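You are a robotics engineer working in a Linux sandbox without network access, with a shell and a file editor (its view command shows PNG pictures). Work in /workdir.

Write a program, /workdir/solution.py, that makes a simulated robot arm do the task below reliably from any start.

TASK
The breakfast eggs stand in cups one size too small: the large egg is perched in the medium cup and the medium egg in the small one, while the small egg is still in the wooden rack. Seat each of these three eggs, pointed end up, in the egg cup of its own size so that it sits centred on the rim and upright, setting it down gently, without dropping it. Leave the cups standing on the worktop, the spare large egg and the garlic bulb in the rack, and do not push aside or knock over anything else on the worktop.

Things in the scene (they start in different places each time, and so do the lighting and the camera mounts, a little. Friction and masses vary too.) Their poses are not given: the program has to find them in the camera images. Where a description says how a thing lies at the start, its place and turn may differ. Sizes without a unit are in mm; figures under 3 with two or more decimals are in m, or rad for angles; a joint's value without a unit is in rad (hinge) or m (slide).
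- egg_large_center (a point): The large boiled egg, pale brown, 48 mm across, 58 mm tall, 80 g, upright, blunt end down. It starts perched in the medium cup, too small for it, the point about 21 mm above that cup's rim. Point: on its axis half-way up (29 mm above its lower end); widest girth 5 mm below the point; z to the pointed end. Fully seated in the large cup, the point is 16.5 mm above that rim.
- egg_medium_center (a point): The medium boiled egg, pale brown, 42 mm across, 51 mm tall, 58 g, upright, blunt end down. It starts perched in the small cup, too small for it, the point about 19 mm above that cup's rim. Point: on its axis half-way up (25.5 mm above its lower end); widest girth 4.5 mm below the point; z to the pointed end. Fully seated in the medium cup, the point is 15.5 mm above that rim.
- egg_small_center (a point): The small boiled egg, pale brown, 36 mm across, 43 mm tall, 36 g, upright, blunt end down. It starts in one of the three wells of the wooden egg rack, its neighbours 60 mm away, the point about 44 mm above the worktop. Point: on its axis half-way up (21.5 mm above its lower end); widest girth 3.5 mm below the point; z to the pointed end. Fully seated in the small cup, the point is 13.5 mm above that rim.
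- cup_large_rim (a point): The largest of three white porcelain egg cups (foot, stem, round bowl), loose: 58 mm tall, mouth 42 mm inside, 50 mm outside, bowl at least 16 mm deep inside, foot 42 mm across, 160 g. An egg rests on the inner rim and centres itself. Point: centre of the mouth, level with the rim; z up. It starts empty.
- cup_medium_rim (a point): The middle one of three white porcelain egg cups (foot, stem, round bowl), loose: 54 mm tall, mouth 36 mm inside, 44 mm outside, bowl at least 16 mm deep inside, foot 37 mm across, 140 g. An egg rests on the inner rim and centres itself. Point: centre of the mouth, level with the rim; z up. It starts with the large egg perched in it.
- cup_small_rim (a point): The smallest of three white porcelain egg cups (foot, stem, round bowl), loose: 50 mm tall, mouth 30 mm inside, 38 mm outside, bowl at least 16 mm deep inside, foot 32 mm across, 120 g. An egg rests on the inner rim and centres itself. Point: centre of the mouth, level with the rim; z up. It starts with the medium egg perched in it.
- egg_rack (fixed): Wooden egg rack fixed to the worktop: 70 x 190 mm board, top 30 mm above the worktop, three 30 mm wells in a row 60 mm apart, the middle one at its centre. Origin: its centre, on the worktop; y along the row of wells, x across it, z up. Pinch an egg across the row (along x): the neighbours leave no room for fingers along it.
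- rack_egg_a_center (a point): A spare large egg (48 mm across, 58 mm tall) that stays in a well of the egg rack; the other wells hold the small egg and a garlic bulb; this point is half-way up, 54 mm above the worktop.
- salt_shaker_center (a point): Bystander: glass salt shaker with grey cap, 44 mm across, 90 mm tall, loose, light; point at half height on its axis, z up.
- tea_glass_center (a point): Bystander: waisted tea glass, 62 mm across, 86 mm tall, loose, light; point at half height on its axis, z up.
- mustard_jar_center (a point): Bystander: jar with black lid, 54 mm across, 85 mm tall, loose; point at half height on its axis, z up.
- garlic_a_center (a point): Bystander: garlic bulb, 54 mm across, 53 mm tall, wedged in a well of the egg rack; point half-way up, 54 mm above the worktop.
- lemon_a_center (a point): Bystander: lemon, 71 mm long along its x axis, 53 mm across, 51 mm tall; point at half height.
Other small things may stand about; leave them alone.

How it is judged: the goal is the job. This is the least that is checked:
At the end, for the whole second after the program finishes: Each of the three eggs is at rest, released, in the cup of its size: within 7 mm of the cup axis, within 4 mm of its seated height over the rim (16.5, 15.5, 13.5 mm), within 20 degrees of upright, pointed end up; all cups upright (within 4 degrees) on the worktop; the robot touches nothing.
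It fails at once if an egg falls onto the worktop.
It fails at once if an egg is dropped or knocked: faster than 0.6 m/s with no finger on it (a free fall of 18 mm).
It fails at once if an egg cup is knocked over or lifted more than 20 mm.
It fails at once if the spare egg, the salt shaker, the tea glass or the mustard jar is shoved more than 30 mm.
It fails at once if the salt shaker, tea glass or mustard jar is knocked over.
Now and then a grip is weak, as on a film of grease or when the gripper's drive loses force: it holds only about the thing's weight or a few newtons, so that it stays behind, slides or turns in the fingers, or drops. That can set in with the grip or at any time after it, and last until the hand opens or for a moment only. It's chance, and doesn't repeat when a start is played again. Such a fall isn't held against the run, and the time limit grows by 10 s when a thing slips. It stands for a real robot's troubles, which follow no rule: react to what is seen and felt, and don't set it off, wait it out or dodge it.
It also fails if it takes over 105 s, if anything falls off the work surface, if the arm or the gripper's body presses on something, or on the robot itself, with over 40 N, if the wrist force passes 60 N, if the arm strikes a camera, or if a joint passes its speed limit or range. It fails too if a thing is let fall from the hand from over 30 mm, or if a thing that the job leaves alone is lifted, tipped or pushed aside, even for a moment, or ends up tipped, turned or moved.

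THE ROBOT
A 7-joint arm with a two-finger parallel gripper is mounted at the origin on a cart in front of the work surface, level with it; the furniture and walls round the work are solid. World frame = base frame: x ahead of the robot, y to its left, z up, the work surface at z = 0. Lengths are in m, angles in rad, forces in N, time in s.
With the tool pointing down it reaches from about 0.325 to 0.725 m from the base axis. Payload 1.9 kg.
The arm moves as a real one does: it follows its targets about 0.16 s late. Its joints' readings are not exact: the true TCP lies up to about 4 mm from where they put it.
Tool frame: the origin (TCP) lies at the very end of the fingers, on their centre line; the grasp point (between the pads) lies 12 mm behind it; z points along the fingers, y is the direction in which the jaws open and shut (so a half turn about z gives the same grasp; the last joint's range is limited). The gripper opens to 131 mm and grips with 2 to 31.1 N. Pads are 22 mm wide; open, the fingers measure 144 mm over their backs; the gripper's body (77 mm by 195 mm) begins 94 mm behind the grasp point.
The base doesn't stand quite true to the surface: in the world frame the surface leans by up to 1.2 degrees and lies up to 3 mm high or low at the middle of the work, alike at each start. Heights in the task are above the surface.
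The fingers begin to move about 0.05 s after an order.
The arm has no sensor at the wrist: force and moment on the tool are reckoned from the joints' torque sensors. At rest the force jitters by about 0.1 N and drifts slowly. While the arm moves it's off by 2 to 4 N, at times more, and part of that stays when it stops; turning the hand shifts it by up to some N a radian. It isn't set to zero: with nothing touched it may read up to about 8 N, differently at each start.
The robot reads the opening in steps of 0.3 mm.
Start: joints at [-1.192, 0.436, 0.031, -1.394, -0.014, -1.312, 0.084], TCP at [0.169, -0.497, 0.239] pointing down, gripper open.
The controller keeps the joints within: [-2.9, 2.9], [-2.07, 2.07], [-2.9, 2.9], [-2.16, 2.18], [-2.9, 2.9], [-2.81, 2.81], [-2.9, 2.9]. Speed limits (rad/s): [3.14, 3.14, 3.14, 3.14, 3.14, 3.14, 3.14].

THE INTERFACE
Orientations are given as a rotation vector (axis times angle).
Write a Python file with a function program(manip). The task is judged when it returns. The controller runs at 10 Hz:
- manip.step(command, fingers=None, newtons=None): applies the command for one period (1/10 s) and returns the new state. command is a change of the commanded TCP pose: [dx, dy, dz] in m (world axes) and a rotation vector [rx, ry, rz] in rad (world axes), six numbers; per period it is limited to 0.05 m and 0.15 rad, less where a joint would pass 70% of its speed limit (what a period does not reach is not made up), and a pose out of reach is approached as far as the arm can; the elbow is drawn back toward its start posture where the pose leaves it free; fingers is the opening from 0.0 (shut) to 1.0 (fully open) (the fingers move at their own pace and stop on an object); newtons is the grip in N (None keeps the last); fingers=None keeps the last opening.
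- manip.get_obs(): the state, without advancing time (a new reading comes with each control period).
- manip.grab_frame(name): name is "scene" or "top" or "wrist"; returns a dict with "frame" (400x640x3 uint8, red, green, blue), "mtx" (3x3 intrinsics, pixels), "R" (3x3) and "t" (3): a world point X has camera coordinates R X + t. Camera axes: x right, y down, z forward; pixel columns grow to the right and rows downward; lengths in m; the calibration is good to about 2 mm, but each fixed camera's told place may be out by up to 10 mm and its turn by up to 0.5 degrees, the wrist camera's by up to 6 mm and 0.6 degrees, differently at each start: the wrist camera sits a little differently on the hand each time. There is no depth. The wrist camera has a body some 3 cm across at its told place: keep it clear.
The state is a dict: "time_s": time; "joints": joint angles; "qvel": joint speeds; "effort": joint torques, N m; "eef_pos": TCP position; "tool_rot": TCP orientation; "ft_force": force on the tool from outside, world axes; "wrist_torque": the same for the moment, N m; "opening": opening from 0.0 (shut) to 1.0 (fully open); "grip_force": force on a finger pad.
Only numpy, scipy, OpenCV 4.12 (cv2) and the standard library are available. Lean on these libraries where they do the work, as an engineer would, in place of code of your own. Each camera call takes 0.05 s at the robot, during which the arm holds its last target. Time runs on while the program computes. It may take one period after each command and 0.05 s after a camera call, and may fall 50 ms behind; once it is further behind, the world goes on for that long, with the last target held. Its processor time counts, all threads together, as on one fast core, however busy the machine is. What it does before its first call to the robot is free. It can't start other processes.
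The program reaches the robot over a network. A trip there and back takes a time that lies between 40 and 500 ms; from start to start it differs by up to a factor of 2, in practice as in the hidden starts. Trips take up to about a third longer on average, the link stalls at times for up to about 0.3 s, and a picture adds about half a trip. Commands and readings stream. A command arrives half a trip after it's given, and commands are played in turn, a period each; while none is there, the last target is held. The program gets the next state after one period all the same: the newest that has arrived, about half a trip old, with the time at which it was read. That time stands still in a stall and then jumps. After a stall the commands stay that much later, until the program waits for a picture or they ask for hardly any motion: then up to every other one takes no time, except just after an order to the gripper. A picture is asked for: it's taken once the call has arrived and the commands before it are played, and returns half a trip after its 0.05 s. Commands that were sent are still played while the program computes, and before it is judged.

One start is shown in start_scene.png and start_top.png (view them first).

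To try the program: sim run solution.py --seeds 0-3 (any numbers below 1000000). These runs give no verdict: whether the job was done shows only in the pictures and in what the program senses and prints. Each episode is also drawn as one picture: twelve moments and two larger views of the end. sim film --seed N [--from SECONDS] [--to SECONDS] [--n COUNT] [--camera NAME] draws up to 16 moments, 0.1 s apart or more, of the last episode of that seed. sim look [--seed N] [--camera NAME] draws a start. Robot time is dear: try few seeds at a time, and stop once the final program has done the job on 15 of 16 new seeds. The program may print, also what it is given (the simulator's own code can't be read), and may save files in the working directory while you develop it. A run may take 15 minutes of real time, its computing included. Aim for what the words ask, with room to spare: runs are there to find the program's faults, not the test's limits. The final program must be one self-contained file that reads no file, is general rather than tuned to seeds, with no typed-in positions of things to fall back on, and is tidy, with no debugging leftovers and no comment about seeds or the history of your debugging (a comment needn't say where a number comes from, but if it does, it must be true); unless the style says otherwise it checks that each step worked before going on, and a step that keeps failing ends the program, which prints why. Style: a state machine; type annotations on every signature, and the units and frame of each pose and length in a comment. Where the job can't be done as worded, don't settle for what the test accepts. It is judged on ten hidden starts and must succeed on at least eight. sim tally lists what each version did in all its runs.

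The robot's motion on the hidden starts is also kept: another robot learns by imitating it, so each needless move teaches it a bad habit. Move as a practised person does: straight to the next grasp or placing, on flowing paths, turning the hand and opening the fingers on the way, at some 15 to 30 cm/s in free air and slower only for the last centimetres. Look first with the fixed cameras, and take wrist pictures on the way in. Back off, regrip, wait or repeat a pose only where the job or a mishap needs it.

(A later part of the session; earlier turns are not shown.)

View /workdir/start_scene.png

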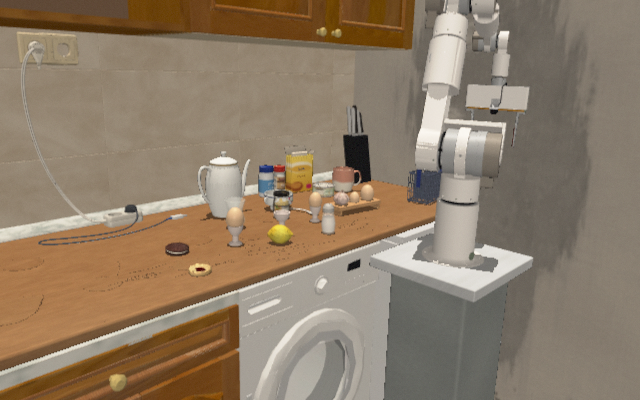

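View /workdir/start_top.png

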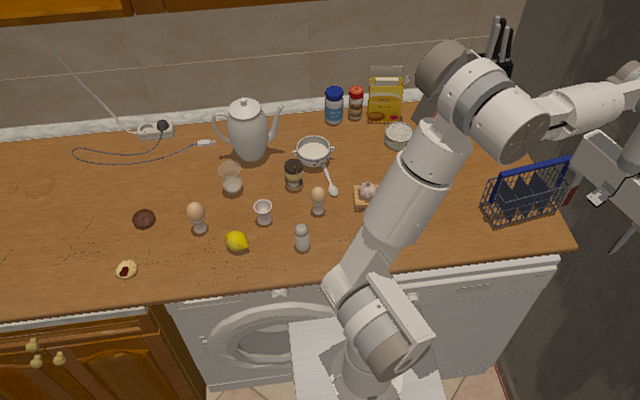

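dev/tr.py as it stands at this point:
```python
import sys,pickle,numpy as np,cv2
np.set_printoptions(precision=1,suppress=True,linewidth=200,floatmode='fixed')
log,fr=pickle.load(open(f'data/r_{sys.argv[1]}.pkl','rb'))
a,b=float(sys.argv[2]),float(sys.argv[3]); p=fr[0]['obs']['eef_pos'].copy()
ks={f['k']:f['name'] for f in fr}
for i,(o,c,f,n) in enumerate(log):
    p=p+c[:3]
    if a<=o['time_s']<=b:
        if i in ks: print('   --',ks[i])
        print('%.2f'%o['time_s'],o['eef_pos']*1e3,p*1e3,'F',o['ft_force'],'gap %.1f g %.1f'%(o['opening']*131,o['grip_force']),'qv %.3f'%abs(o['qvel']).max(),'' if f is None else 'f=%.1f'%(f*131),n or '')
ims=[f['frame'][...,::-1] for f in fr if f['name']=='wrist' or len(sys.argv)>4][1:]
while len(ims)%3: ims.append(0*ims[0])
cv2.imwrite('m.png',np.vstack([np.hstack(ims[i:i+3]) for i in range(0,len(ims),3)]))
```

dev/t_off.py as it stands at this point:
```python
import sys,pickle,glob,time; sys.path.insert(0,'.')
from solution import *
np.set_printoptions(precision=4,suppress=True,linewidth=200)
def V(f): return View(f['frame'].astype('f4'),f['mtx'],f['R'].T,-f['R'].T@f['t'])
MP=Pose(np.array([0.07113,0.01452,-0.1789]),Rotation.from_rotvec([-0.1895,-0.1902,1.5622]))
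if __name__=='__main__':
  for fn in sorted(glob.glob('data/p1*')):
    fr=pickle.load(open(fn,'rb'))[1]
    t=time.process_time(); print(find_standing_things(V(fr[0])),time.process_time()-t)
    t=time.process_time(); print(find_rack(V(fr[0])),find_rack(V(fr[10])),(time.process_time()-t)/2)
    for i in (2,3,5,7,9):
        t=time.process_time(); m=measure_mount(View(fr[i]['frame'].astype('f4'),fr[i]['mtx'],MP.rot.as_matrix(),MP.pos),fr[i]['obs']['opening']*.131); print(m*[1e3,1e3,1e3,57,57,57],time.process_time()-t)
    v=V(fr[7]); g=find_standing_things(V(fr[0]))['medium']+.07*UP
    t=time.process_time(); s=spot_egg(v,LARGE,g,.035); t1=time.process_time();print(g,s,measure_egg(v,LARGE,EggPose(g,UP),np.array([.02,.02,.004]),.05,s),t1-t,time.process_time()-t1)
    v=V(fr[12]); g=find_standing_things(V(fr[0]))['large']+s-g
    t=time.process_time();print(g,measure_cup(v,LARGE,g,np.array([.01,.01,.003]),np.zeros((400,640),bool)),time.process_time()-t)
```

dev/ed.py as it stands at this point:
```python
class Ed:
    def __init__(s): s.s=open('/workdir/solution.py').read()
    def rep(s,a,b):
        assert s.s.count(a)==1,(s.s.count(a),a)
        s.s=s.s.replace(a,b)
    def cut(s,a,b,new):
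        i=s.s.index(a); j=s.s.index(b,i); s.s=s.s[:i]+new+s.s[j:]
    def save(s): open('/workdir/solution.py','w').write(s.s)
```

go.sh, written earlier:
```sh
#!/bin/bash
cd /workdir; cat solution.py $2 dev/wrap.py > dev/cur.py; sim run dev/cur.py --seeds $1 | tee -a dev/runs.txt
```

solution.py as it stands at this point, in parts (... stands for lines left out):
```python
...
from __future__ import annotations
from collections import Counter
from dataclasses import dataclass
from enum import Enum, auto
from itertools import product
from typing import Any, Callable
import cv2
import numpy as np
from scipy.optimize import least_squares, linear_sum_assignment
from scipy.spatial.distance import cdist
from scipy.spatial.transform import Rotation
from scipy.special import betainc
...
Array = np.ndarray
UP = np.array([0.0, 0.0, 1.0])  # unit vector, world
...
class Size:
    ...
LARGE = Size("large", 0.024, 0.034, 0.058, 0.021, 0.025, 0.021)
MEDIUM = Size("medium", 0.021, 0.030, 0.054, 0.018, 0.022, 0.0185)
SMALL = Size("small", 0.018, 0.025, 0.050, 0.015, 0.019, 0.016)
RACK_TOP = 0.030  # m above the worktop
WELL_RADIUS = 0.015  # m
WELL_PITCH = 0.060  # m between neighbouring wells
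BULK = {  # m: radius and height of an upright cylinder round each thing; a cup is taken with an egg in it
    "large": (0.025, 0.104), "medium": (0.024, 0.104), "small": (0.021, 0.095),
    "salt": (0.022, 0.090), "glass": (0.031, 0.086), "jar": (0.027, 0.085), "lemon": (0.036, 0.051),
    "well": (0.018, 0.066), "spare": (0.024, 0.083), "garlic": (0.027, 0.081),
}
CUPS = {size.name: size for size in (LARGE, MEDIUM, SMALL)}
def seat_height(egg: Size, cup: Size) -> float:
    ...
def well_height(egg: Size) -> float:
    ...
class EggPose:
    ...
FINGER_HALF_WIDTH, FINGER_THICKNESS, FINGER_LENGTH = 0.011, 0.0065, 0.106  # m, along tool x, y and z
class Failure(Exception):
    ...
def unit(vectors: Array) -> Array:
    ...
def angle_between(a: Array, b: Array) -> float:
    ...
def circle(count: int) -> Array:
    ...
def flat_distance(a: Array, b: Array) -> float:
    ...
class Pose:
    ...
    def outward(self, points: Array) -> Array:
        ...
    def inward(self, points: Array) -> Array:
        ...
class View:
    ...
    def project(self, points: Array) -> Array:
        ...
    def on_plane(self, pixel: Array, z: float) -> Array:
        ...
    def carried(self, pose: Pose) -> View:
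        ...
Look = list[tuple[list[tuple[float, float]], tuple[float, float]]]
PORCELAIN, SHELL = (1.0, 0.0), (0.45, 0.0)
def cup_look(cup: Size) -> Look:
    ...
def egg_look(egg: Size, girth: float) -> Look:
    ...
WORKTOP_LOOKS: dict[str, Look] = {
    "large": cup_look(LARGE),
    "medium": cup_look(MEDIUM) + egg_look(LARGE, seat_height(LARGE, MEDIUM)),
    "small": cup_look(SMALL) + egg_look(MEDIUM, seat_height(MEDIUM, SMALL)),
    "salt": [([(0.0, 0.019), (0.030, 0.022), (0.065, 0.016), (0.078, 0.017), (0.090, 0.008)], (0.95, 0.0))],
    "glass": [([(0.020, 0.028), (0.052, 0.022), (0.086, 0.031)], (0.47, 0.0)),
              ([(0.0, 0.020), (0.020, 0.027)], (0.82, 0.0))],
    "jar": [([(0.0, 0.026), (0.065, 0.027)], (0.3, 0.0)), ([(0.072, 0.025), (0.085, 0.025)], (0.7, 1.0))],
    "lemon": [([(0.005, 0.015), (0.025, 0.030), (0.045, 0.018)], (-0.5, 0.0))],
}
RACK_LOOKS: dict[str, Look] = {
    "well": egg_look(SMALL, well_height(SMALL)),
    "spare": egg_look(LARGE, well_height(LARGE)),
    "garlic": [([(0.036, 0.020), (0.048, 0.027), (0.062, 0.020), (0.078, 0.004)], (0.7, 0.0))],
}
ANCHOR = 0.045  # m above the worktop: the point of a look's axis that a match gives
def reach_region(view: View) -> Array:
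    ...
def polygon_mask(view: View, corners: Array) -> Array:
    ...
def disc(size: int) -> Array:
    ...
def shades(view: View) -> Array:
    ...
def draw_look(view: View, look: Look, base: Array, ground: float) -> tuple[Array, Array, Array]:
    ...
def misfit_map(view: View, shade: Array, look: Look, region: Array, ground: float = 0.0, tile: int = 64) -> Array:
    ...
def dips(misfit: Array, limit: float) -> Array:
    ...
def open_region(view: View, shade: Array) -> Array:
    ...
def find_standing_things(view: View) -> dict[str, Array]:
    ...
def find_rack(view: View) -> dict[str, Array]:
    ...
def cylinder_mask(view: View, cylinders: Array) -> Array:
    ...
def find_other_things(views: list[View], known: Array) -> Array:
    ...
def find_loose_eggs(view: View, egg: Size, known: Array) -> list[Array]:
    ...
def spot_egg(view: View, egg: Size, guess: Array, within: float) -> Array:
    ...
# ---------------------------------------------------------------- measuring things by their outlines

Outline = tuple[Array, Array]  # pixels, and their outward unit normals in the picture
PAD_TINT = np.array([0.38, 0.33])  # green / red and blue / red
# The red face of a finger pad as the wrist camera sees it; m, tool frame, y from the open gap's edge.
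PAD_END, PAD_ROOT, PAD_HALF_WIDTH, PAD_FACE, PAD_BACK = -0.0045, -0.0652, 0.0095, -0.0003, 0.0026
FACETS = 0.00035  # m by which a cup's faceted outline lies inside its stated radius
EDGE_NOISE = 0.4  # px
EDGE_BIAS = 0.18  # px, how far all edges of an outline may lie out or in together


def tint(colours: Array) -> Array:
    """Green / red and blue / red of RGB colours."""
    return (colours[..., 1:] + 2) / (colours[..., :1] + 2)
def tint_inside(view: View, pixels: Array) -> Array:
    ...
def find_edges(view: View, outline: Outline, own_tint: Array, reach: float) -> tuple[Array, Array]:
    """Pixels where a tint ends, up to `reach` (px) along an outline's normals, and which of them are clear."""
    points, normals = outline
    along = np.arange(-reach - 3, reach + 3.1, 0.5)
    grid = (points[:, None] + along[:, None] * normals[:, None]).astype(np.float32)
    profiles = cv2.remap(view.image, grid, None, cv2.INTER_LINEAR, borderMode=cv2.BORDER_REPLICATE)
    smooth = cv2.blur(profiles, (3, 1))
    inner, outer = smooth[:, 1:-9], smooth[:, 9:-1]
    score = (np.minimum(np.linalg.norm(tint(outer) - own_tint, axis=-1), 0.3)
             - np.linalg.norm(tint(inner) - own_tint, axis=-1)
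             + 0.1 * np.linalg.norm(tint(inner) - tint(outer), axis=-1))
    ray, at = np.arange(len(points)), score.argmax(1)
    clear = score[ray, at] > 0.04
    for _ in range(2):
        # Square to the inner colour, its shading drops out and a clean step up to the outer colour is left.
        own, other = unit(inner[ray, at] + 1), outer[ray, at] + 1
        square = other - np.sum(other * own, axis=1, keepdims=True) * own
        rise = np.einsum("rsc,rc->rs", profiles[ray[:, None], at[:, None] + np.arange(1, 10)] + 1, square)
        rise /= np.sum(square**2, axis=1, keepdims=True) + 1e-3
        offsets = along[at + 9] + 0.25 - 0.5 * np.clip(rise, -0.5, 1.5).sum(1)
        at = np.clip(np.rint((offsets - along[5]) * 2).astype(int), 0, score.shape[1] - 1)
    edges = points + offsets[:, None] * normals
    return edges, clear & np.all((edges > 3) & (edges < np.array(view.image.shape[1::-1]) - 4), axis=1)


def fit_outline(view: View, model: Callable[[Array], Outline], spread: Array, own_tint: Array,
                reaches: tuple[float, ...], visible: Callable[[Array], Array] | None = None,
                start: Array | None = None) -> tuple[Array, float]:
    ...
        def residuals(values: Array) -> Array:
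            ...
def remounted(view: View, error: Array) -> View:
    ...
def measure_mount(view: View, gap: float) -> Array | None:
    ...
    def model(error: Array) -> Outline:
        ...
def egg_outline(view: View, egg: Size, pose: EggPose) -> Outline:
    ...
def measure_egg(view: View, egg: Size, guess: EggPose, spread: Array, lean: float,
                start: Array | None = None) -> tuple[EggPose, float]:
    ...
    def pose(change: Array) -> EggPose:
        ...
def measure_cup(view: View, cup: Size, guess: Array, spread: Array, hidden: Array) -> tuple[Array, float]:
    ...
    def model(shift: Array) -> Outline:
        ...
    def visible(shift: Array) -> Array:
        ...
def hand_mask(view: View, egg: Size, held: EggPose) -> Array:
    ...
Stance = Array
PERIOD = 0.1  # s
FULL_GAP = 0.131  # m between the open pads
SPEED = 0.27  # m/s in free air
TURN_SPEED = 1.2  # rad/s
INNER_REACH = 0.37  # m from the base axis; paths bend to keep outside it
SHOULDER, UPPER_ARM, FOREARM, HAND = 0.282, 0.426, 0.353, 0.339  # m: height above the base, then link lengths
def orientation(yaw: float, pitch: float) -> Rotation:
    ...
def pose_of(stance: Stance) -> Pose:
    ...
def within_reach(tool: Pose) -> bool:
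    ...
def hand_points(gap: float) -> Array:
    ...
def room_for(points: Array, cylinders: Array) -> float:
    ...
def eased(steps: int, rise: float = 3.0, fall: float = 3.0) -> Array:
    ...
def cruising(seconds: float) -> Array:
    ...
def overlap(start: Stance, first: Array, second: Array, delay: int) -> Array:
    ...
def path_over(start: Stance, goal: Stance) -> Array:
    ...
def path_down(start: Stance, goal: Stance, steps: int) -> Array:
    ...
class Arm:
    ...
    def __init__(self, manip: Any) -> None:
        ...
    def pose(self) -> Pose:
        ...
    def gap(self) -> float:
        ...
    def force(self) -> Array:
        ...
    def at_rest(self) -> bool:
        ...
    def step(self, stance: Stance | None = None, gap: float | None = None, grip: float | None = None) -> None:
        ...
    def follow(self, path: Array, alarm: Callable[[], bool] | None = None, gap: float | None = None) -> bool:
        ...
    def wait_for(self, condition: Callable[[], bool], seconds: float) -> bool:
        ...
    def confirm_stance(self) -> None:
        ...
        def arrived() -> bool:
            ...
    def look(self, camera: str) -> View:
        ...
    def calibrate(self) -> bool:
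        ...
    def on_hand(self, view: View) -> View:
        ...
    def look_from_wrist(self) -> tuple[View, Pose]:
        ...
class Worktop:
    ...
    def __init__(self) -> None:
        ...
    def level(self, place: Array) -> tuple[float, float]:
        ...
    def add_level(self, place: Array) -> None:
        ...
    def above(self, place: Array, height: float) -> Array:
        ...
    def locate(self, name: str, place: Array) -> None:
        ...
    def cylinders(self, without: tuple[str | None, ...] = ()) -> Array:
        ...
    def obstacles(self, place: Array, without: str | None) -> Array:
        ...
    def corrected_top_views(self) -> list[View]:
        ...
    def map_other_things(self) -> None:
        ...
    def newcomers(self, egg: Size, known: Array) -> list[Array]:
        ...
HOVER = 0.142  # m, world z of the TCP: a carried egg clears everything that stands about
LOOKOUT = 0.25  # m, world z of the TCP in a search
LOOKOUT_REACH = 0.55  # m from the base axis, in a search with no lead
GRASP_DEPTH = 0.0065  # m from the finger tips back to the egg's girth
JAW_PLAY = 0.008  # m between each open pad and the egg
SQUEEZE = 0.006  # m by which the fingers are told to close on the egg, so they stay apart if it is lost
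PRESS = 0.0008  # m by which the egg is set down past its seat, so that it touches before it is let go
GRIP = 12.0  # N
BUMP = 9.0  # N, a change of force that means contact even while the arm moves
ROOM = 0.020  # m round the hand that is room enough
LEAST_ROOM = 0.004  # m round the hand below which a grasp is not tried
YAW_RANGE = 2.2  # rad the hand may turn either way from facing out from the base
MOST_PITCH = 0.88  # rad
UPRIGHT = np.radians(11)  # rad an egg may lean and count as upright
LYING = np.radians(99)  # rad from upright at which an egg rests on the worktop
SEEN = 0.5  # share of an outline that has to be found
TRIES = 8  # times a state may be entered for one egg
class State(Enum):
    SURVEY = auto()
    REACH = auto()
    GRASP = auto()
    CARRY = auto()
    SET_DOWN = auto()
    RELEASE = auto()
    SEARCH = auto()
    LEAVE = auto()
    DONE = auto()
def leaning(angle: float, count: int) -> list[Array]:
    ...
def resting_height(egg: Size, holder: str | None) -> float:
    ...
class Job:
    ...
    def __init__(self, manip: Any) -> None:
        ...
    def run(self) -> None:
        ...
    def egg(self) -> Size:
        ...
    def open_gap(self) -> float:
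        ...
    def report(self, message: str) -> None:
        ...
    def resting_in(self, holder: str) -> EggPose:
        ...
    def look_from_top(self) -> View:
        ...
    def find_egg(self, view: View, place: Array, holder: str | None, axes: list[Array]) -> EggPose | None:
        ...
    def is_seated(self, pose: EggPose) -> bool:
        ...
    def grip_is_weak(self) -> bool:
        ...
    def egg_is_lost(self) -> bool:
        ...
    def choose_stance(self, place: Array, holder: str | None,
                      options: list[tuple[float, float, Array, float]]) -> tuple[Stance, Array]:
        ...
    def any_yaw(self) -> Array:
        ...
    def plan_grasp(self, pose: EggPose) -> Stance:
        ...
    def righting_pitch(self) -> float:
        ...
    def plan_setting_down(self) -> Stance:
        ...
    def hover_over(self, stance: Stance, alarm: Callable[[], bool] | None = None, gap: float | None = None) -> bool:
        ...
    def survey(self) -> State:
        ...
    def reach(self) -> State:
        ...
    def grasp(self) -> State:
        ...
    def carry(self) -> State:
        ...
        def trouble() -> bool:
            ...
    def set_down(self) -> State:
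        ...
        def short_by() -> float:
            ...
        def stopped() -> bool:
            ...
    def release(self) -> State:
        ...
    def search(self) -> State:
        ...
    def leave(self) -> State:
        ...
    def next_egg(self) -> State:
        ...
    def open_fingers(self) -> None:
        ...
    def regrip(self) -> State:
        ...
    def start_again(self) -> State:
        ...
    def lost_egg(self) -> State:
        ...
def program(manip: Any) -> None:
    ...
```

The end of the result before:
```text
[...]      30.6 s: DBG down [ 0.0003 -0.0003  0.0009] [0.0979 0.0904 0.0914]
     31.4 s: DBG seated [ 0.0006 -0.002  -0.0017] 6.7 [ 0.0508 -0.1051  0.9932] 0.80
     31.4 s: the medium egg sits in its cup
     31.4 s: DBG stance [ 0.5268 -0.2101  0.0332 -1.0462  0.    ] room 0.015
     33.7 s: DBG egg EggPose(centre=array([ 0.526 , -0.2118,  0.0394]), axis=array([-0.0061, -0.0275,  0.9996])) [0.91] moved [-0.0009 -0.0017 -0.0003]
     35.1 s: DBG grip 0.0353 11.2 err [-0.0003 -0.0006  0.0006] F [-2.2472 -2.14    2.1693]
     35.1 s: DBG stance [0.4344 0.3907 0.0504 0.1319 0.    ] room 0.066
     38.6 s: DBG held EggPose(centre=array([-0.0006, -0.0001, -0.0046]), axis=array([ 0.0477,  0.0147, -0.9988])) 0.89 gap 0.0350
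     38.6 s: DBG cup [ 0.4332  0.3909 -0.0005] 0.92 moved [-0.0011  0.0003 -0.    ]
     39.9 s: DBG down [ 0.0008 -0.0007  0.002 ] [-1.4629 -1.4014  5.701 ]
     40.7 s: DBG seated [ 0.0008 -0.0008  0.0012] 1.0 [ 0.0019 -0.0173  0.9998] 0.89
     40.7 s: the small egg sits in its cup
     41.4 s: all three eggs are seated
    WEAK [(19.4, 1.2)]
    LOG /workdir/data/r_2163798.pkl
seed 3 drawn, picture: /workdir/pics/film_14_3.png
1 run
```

```bash
cd /workdir; python3 dev/tr.py 2163798 13 14.5; cp m.png m1.png; sim film --seed 3 --from 12.8 --to 31 --n 16 --camera scene
```

View /workdir/m1.png

View /workdir/pics/film_14_3.png

```text
13.02 [432.4 389.6  65.7] [435.0 381.1 138.5] F [ 0.3  0.2 -2.0] gap 41.2 g 12.0 qv 0.255  
13.12 [433.6 390.1  83.2] [435.8 363.9 141.4] F [ 0.3 -1.3 -0.6] gap 41.2 g 12.0 qv 0.435  
13.22 [434.3 390.0 106.4] [437.1 340.2 141.4] F [ 0.9 -0.4 -0.7] gap 41.2 g 12.0 qv 0.472  
13.32 [434.6 387.1 127.1] [438.4 314.3 141.4] F [0.1 0.2 0.0] gap 41.2 g 12.0 qv 0.290  
13.41 [435.2 378.5 138.2] [439.7 288.5 141.4] F [0.2 1.5 0.5] gap 41.2 g 12.0 qv 0.246  
13.51 [435.8 358.4 141.2] [441.1 262.6 141.4] F [0.9 1.7 0.2] gap 41.2 g 12.0 qv 0.423 f=46.0 
13.62 [437.5 332.4 142.1] [442.4 236.7 141.4] F [ 0.6  1.3 -0.1] gap 41.2 g 12.0 qv 0.462 f=36.0 
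13.72 [439.0 306.8 142.6] [443.7 210.9 141.4] F [ 0.2 -0.1 -0.7] gap 42.5 g 0.0 qv 0.459  
13.82 [440.7 281.0 143.1] [445.1 185.0 141.4] F [ 1.0  0.2 -0.1] gap 44.1 g 0.0 qv 0.479  
13.92 [442.0 255.2 143.2] [446.4 159.1 141.4] F [1.4 0.7 0.4] gap 37.2 g 0.0 qv 0.499  
14.01 [443.3 231.5 143.4] [446.4 159.1 141.4] F [0.9 0.4 0.2] gap 36.2 g 0.0 qv 0.516 f=58.0 
14.12 [444.7 203.5 143.5] [446.4 159.1 143.9] F [-0.2  0.6 -0.6] gap 35.9 g 0.0 qv 0.537  
14.22 [446.1 177.6 143.6] [446.4 159.1 157.0] F [0.9 0.3 0.4] gap 37.5 g 0.0 qv 0.488  
14.31 [447.2 159.3 143.9] [446.4 159.1 181.1] F [ 0.5 -1.6 -0.4] gap 51.9 g 0.0 qv 0.189  
14.42 [446.6 159.2 143.9] [446.4 159.1 209.6] F [ 1.1 -0.6 -0.5] gap 57.5 g 0.0 qv 0.047  
picture: /workdir/pics/part_0_3.png
```

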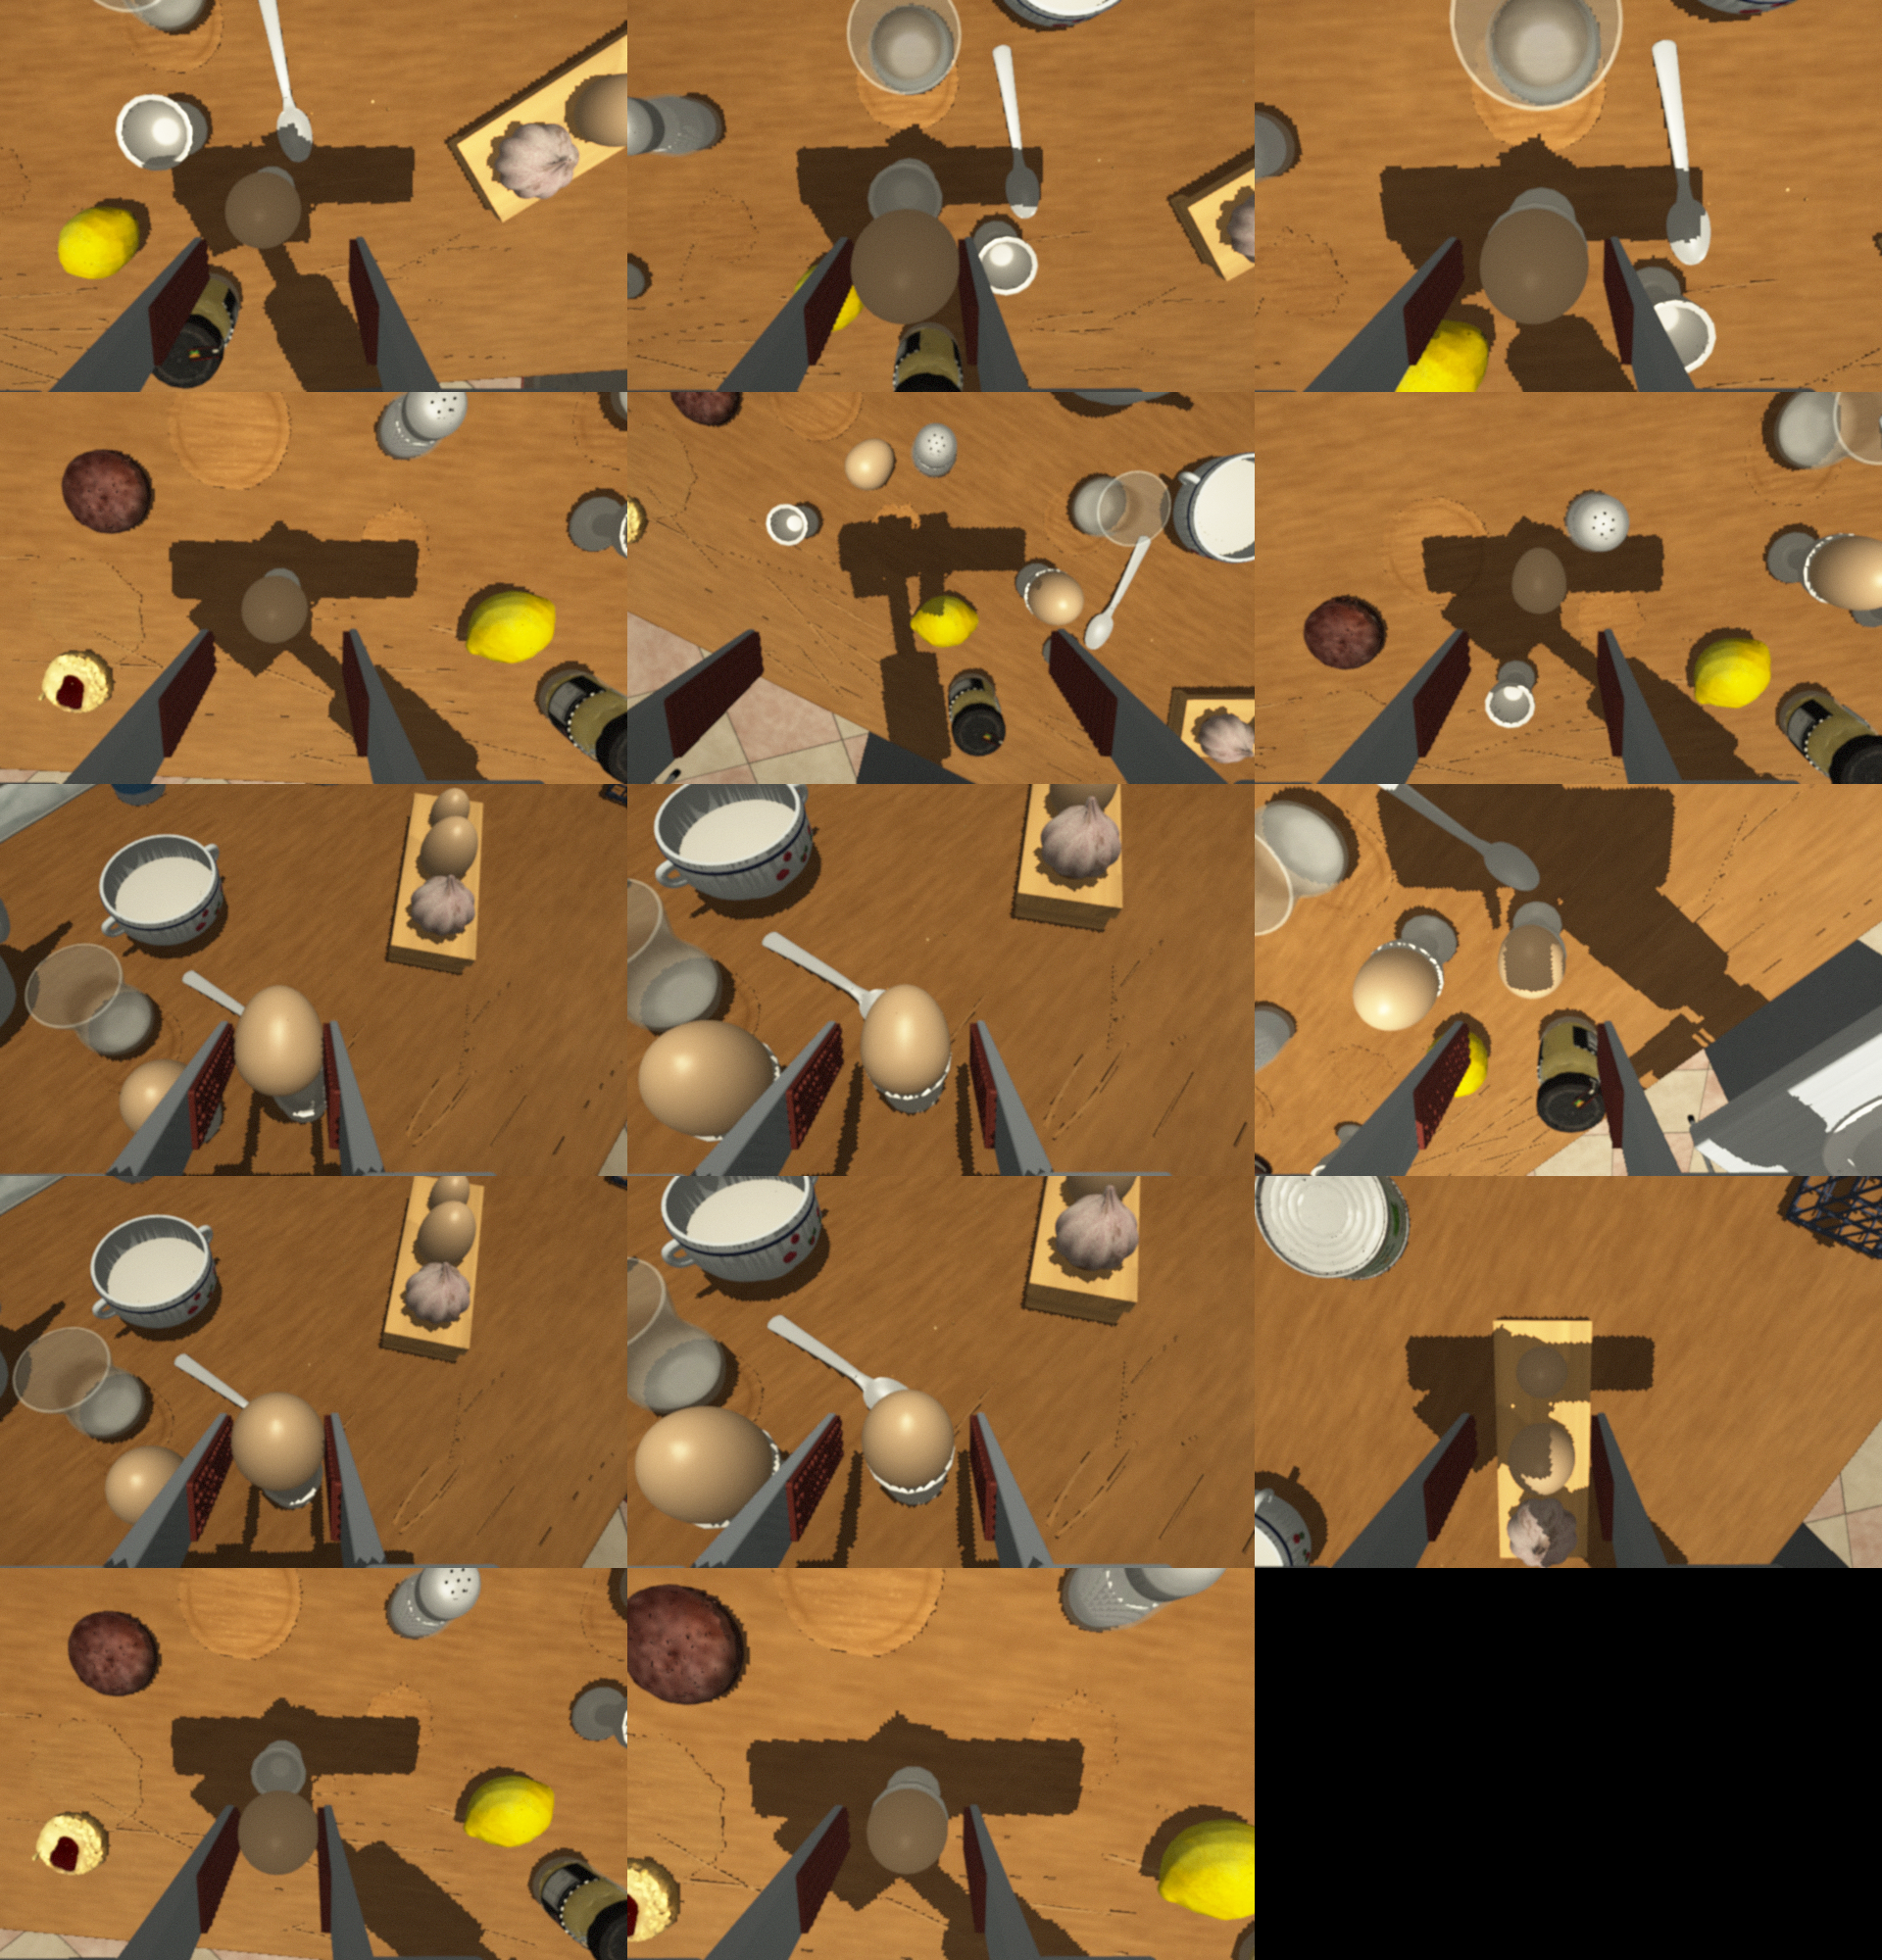

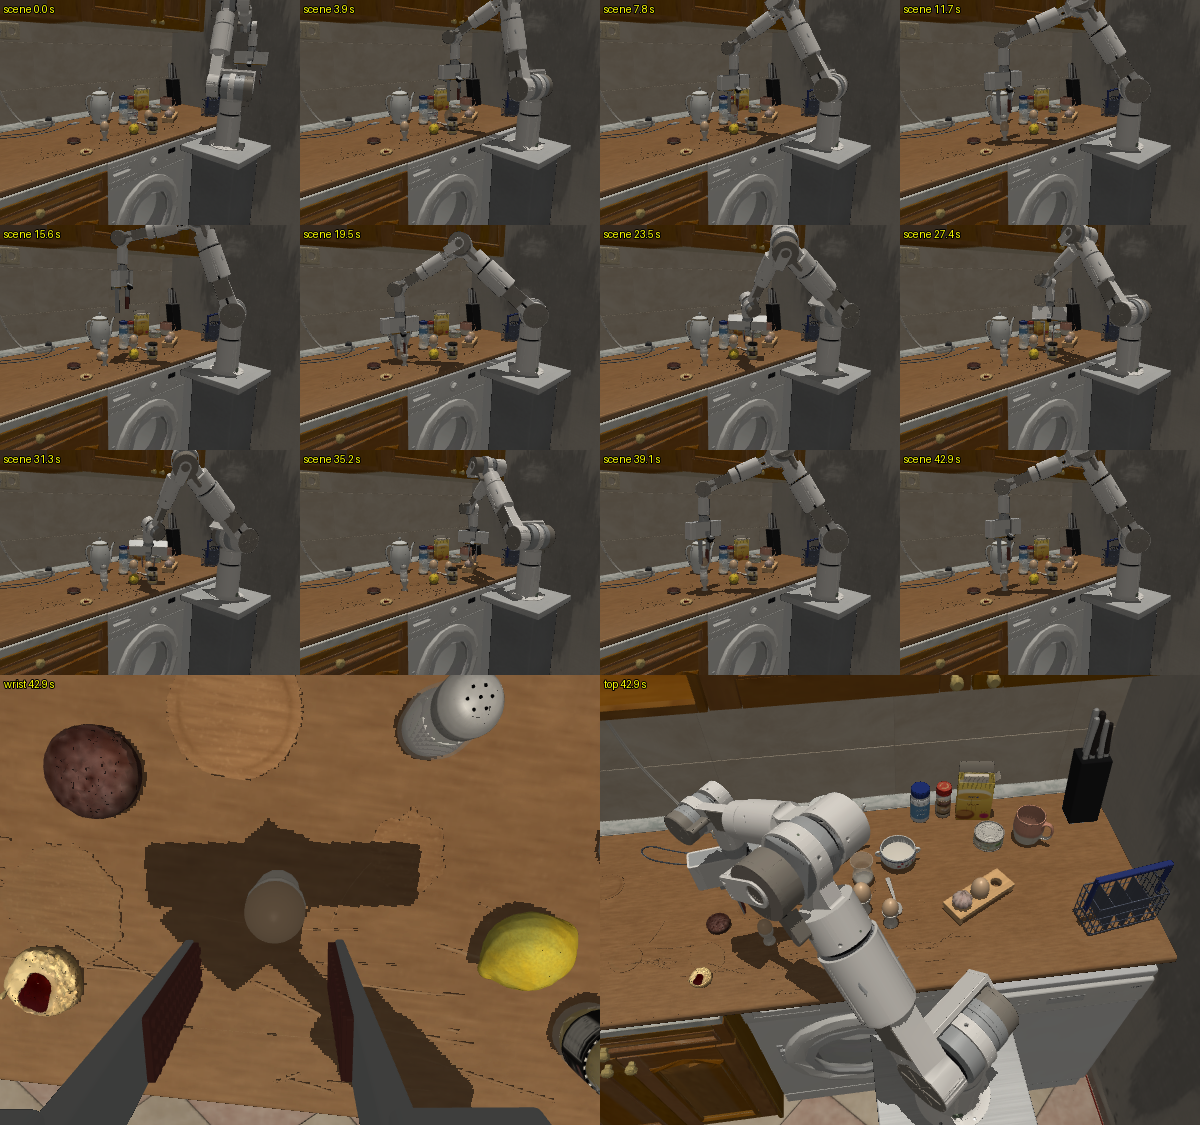

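```bash
cd /workdir; cat > dev/full.py <<'E'

_step0=Arm.step
def _fstep(self,stance=None,gap=None,grip=None):
    _step0(self,stance,0.0 if grip is not None else gap,grip)
Arm.step=_fstep
E
dev/go.sh 9-12 dev/full.py | grep -v "stance\|DBG grip\|DBG cup\|DBG egg"
```

```bash
cd /workdir; cat > dev/t_shape.py <<'E'
import sys; sys.path.insert(0,'dev')
from t_off import *
np.set_printoptions(precision=2,floatmode='fixed')
def tv(f): return View(f['frame'].astype('f4'),f['mtx'],MP.rot.as_matrix(),MP.pos)
def tool(f):
    v=V(f); rot=Rotation.from_matrix(v.axes)*MP.rot.inv(); return Pose(v.eye-rot.apply(MP.pos),rot)
log,fr=pickle.load(open('data/r_2163798.pkl','rb')); W=[f for f in fr if f['name']=='wrist']
err=measure_mount(tv(W[0]),.131); o=[]
for i,w,c,a in ((6,1,[.5154,.3558,.022],[.9,-.15,-.2]),(7,0,[-.0044,0,0],[.97,0,.24]),(8,0,[-.0044,0,0],[.97,0,.24])):
    v=remounted(tv(W[i]),err); v=v.carried(tool(W[i])) if w else v
    e,sh=measure_egg(v,MEDIUM,EggPose(np.array(c),unit(np.array(a))),np.full(3,.004),.1); ol=egg_outline(v,MEDIUM,e)
    ed,ok=find_edges(v,ol,tint_inside(v,.6*ol[0]+.4*ol[0].mean(0)),3); print(e,sh,np.degrees(angle_between(e.axis,unit(v.eye-e.centre)))); print(np.median((((ed-ol[0])*ol[1]).sum(1)).reshape(24,4),1))
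    cc=ol[0].mean(0).astype(int); r=66; s=5
    im=cv2.resize(v.image[cc[1]-r:cc[1]+r,cc[0]-r:cc[0]+r,::-1].astype('u1'),None,fx=s,fy=s,interpolation=0)
    for q in ol[0][::2]: cv2.circle(im,tuple(np.rint((q-cc+r+.5)*s-.5).astype(int).tolist()),1,(0,255,0),-1)
    o.append(im)
cv2.imwrite('m.png',np.hstack(o))
T=[]
for fn in sorted(glob.glob('data/r_*')):
    W=[f for f in pickle.load(open(fn,'rb'))[1] if f['name']=='wrist']
    if len(W)>2: T.append(np.median(tint(W[2]['frame'][250:290,255:295].reshape(-1,3).astype(float)),0))
print(np.array(T).T)
E
python3 dev/t_shape.py
```

View /workdir/m.png

```text
seed 9: ran (27.73 s, 0.28 s of it while the program computed)
  peaks (forces smoothed over 0.04 s; joint_speed as a share of its limit): {'wrist_N': 6.47, 'joint_speed': 0.22}
  printed:
      7.8 s: DBG held EggPose(centre=array([-0.0001,  0.0002, -0.0077]), axis=array([ 0.072 , -0.0383, -0.9967])) 0.75 gap 0.0472
      9.2 s: DBG down [ 0.     -0.0005  0.0011] [-1.7508 -0.6998  6.4697]
      9.8 s: DBG seated [-0.0003 -0.0003 -0.0007] 1.5 [ 0.0243 -0.0073  0.9997] 0.87
      9.8 s: the large egg sits in its cup
     14.4 s: DBG held EggPose(centre=array([-0.0009,  0.0001, -0.0057]), axis=array([ 0.0289,  0.0007, -0.9996])) 0.88 gap 0.0412
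     15.7 s: DBG down [ 0.0003 -0.0005  0.0008] [0.1893 1.0221 0.7089]
     16.3 s: DBG seated [ 0.0004 -0.0006 -0.0004] 1.4 [0.025  0.002  0.9997] 0.86
     16.3 s: the medium egg sits in its cup
     23.6 s: DBG held EggPose(centre=array([-0.0005,  0.0001, -0.0072]), axis=array([ 0.0424, -0.0302, -0.9986])) 0.84 gap 0.0353
     25.0 s: DBG down [ 0.0004 -0.0008  0.0012] [-1.5555 -0.1393  4.5962]
     25.6 s: DBG seated [ 0.0001 -0.001  -0.0001] 1.4 [ 0.0107 -0.022   0.9997] 0.87
     25.6 s: the small egg sits in its cup
     26.3 s: all three eggs are seated
    WEAK []
    LOG /workdir/data/r_2165036.pkl
seed 10: ran (25.61 s, 0.21 s of it while the program computed)
  peaks (forces smoothed over 0.04 s; joint_speed as a share of its limit): {'wrist_N': 6.77, 'joint_speed': 0.2}
  printed:
      6.6 s: DBG held EggPose(centre=array([-0.0003, -0.0002, -0.0053]), axis=array([ 0.028 ,  0.0288, -0.9992])) 0.84 gap 0.0472
      7.9 s: DBG down [ 0.0002 -0.0008  0.001 ] [-0.6475 -0.0345  1.6303]
      8.5 s: DBG seated [ 0.0002 -0.001   0.0006] 2.0 [ 0.0299 -0.019   0.9994] 0.91
      8.5 s: the large egg sits in its cup
     13.2 s: DBG held EggPose(centre=array([-0.0002, -0.0002, -0.0055]), axis=array([ 0.0165,  0.0266, -0.9995])) 0.93 gap 0.0412
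     14.4 s: DBG down [ 0.0002 -0.0006  0.0012] [-1.0729  0.6705 -1.0458]
     15.0 s: DBG seated [ 0.0001 -0.0009  0.0001] 1.6 [ 0.0117 -0.0253  0.9996] 0.90
     15.0 s: the medium egg sits in its cup
     21.8 s: DBG held EggPose(centre=array([ 0.0003, -0.0001, -0.0078]), axis=array([ 0.0321,  0.0278, -0.9991])) 0.89 gap 0.0353
     22.9 s: DBG down [ 0.0007 -0.0009  0.0023] [-2.5425 -0.3225  6.517 ]
     23.5 s: DBG seated [ 0.0005 -0.0011  0.0012] 1.2 [0.0203 0.0053 0.9998] 0.90
     23.5 s: the small egg sits in its cup
     24.2 s: all three eggs are seated
    WEAK []
    LOG /workdir/data/r_2164955.pkl
seed 11: ran (26.66 s, 0.28 s of it while the program computed)
  peaks (forces smoothed over 0.04 s; joint_speed as a share of its limit): {'wrist_N': 1.93, 'joint_speed': 0.49}
  printed:
      7.7 s: DBG held EggPose(centre=array([-0.0005,  0.    , -0.0066]), axis=array([ 0.0404,  0.0057, -0.9992])) 0.89 gap 0.0472
      9.0 s: DBG down [ 0.0002 -0.001   0.0006] [-0.2045 -1.8737  1.3636]
      9.7 s: DBG seated [ 0.0007 -0.0013 -0.0001] 2.5 [ 0.0437 -0.0021  0.999 ] 0.91
      9.7 s: the large egg sits in its cup
     14.2 s: DBG held EggPose(centre=array([-0.0011, -0.    , -0.0052]), axis=array([ 0.0217,  0.0106, -0.9997])) 0.94 gap 0.0412
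     15.5 s: DBG down [ 0.0001 -0.0003  0.0008] [-0.6698 -0.7178  0.1677]
     16.2 s: DBG seated [-0.0006  0.0001 -0.0007] 0.5 [-0.0082  0.0005  1.    ] 0.90
     16.2 s: the medium egg sits in its cup
     22.5 s: DBG held EggPose(centre=array([ 0.0002, -0.0001, -0.007 ]), axis=array([-0.015 ,  0.0097, -0.9998])) 0.88 gap 0.0353
     23.8 s: DBG down [ 0.0003 -0.0004  0.0008] [-0.6704 -0.424   1.0756]
     24.5 s: DBG seated [-0.0003 -0.002   0.0004] 1.7 [-0.009  -0.0275  0.9996] 0.89
     24.5 s: the small egg sits in its cup
     25.2 s: all three eggs are seated
    WEAK []
    LOG /workdir/data/r_2165008.pkl
seed 12: ran (27.18 s, 0.19 s of it while the program computed)
  peaks (forces smoothed over 0.04 s; joint_speed as a share of its limit): {'wrist_N': 1.94, 'joint_speed': 0.51}
  printed:
      7.2 s: DBG held EggPose(centre=array([-0.0004, -0.0001, -0.0056]), axis=array([ 0.0333, -0.0121, -0.9994])) 0.82 gap 0.0472
      8.4 s: DBG down [ 0.0002 -0.0004  0.0012] [-0.0209 -0.464   0.2872]
      9.0 s: DBG seated [-0.0002 -0.0008 -0.001 ] 1.0 [ 0.0135 -0.0102  0.9999] 0.92
      9.0 s: the large egg sits in its cup
     14.8 s: DBG held EggPose(centre=array([ 0.0001, -0.0002, -0.0066]), axis=array([ 0.027 ,  0.0329, -0.9991])) 0.93 gap 0.0412
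     16.1 s: DBG down [ 0.0002 -0.0006  0.0008] [-2.4422  0.301   0.4526]
     16.6 s: DBG seated [-0.0002 -0.0011 -0.0004] 1.4 [ 0.0126 -0.0213  0.9997] 0.92
     16.6 s: the medium egg sits in its cup
     23.1 s: DBG held EggPose(centre=array([-0.0012, -0.0002, -0.0056]), axis=array([-0.0092,  0.0241, -0.9997])) 0.90 gap 0.0353
     24.4 s: DBG down [ 0.0003 -0.0006  0.0008] [0.8959 0.0486 1.2821]
     25.0 s: DBG seated [ 0.0003 -0.0014 -0.0007] 2.9 [ 0.0109 -0.0488  0.9987] 0.93
     25.0 s: the small egg sits in its cup
     25.7 s: all three eggs are seated
    WEAK []
    LOG /workdir/data/r_2164967.pkl
seed 9 drawn, picture: /workdir/pics/film_18_9.png
seed 10 drawn, picture: /workdir/pics/film_18_10.png
seed 11 drawn, picture: /workdir/pics/film_18_11.png
seed 12 drawn, picture: /workdir/pics/film_18_12.png
4 run
```

```text
EggPose(centre=array([0.51, 0.36, 0.02]), axis=array([ 0.95, -0.16, -0.28])) 0.8956716701181642 93.29247520504282
[ 0.31  0.39  0.06 -0.28 -0.19 -0.08 -0.21  0.02  0.11  0.15  0.29 -0.05 -0.04  0.17  0.25 -0.03  0.07 -0.25  0.07 -0.20  0.04  0.10  0.28  0.01]
EggPose(centre=array([-0.00,  0.00,  0.00]), axis=array([ 0.97, -0.02,  0.25])) 0.868406114728623 81.83953176088116
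[-1.12  0.61  0.12 -0.01  0.05 -0.11  0.16  1.02  0.24  0.03 -0.18  0.18 -0.40 -0.37  0.04  0.10 -0.05  0.17  0.02 -0.03 -0.01  0.02 -0.04 -0.19]
EggPose(centre=array([-0.00, -0.00,  0.00]), axis=array([ 0.97, -0.03,  0.25])) 0.8111560398366221 82.09406398605273
[ 0.74  0.41 -0.21  0.11 -0.03  0.36  0.01 -0.18 -0.75  1.09 -0.28 -0.07  0.01 -0.06 -0.18 -0.04  0.11  0.25  0.21  0.00  0.08 -0.12 -0.17 -0.32]
[[0.68 0.79 0.79 0.81 0.79 0.81 0.82 0.78 0.79 0.75 0.81 0.78 0.82 0.82 0.81]
 [0.43 0.53 0.53 0.57 0.55 0.56 0.57 0.52 0.55 0.48 0.56 0.51 0.59 0.59 0.57]]
```

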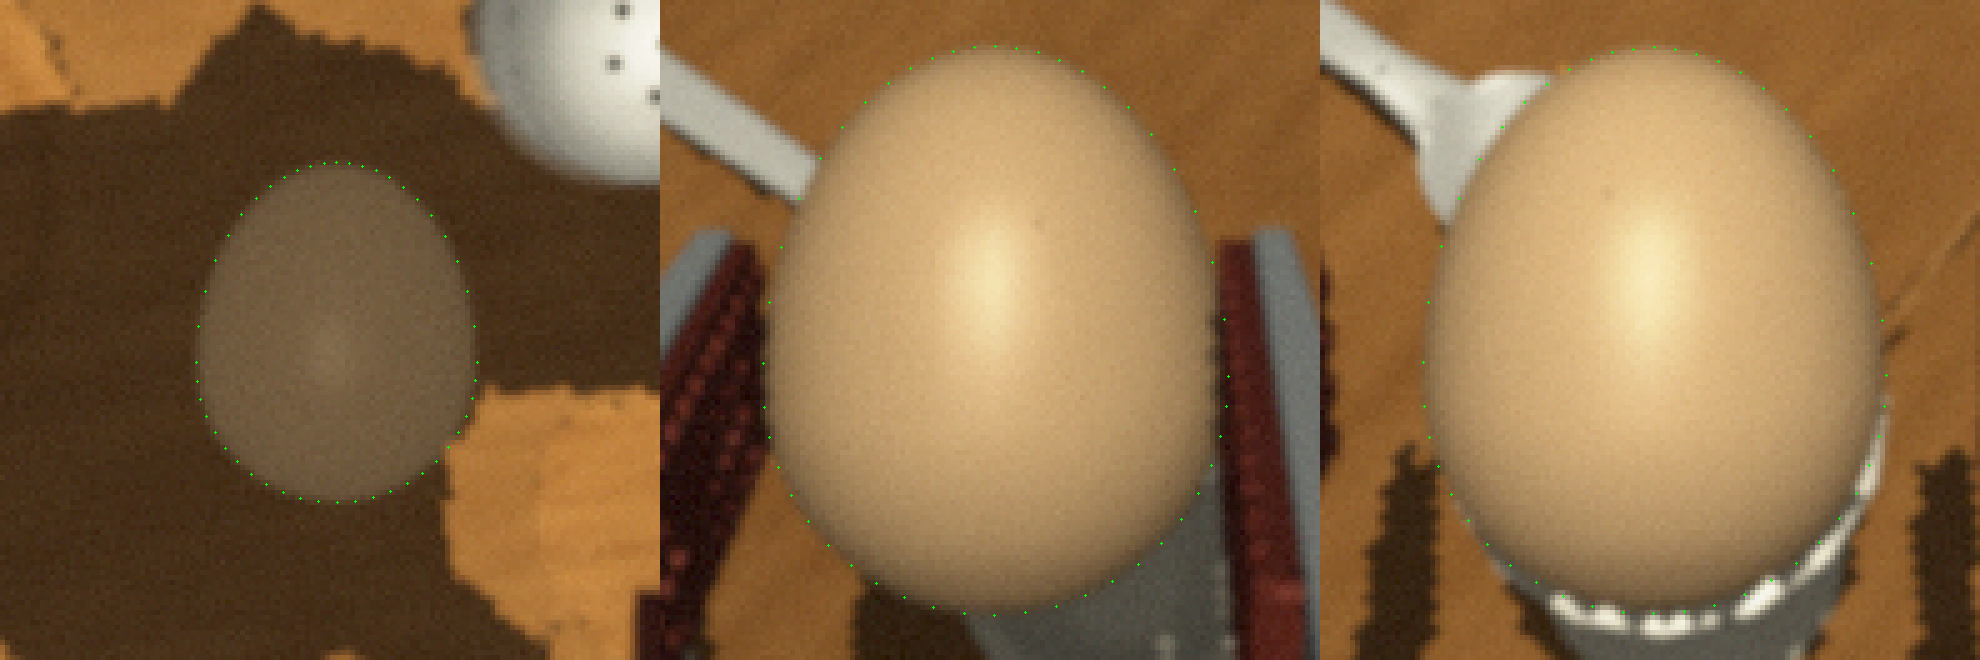

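```bash
cd /workdir; python3 - <<'E'
import sys; sys.path.insert(0,'dev')
from ed import Ed
e=Ed()
e.rep('''        own, other = unit(inner[ray, at] + 1), outer[ray, at] + 1
        square = other - np.sum(other * own, axis=1, keepdims=True) * own
        rise = np.einsum("rsc,rc->rs", profiles[ray[:, None], at[:, None] + np.arange(1, 10)] + 1, square)
        rise /= np.sum(square**2, axis=1, keepdims=True) + 1e-3
''','''        own, other = unit((inner[ray, at] + 1) ** GAMMA), (outer[ray, at] + 1) ** GAMMA
        square = other - np.sum(other * own, axis=1, keepdims=True) * own
        light = (profiles[ray[:, None], at[:, None] + np.arange(1, 10)] + 1) ** GAMMA
        rise = np.einsum("rsc,rc->rs", light, square) / (np.sum(square**2, axis=1, keepdims=True) + 1e-3)
''')
e.rep("EDGE_NOISE =","GAMMA = 2.2\nEDGE_NOISE =")
e.save()
s=open('dev/t_z.py').read().replace("R=[]","R=[]; S.GAMMA=float(sys.argv[1])").replace("        print(fn","        if len(sys.argv)>2: print(fn")
open('dev/t_z.py','w').write(s)
E
for g in 1 1.5 2.2; do echo gamma $g; OMP_NUM_THREADS=1 python3 dev/t_z.py $g; done
```

```text
gamma 1
[[-0.6 -1.0 -0.2  0.5 -0.5 -0.3  0.9  0.2]
 [-0.6 -1.4  0.1  0.4  0.0 -0.0  0.8  0.3]
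 [-1.6 -0.7  0.5  0.7 -3.0 -0.2  1.2 -0.2]]
[[0.9 1.3 0.3 0.2 0.9 0.5 0.3 1.5]
 [0.8 0.6 0.3 0.2 1.0 0.4 0.4 1.2]
 [0.7 0.8 0.3 0.8 1.9 0.6 0.5 1.7]]
gamma 1.5
[[-1.0 -1.0 -0.1  0.4 -0.2 -0.9  1.0 -2.0]
 [-1.0 -1.3  0.2  0.4  0.2 -0.8  0.8 -2.3]
 [-2.1 -0.6  0.6  0.6 -1.3 -0.8  1.2 -2.9]]
[[1.0 1.2 0.2 0.2 0.8 0.5 0.2 1.5]
 [0.8 0.7 0.3 0.2 0.6 0.3 0.3 1.2]
 [0.7 0.7 0.2 0.5 1.8 0.7 0.2 1.9]]
gamma 2.2
[[-1.5 -1.0 -0.0  0.4  0.2 -1.6  1.1 -4.6]
 [-1.6 -1.3  0.3  0.4  0.4 -1.7  0.8 -5.7]
 [-2.9 -0.5  0.6  0.4  0.8 -1.6  1.3 -6.5]]
[[0.8 1.1 0.2 0.1 0.9 0.6 0.5 1.5]
 [0.8 0.9 0.3 0.2 0.6 0.3 0.3 2.0]
 [0.7 0.8 0.3 0.5 1.7 0.7 0.8 2.2]]
```

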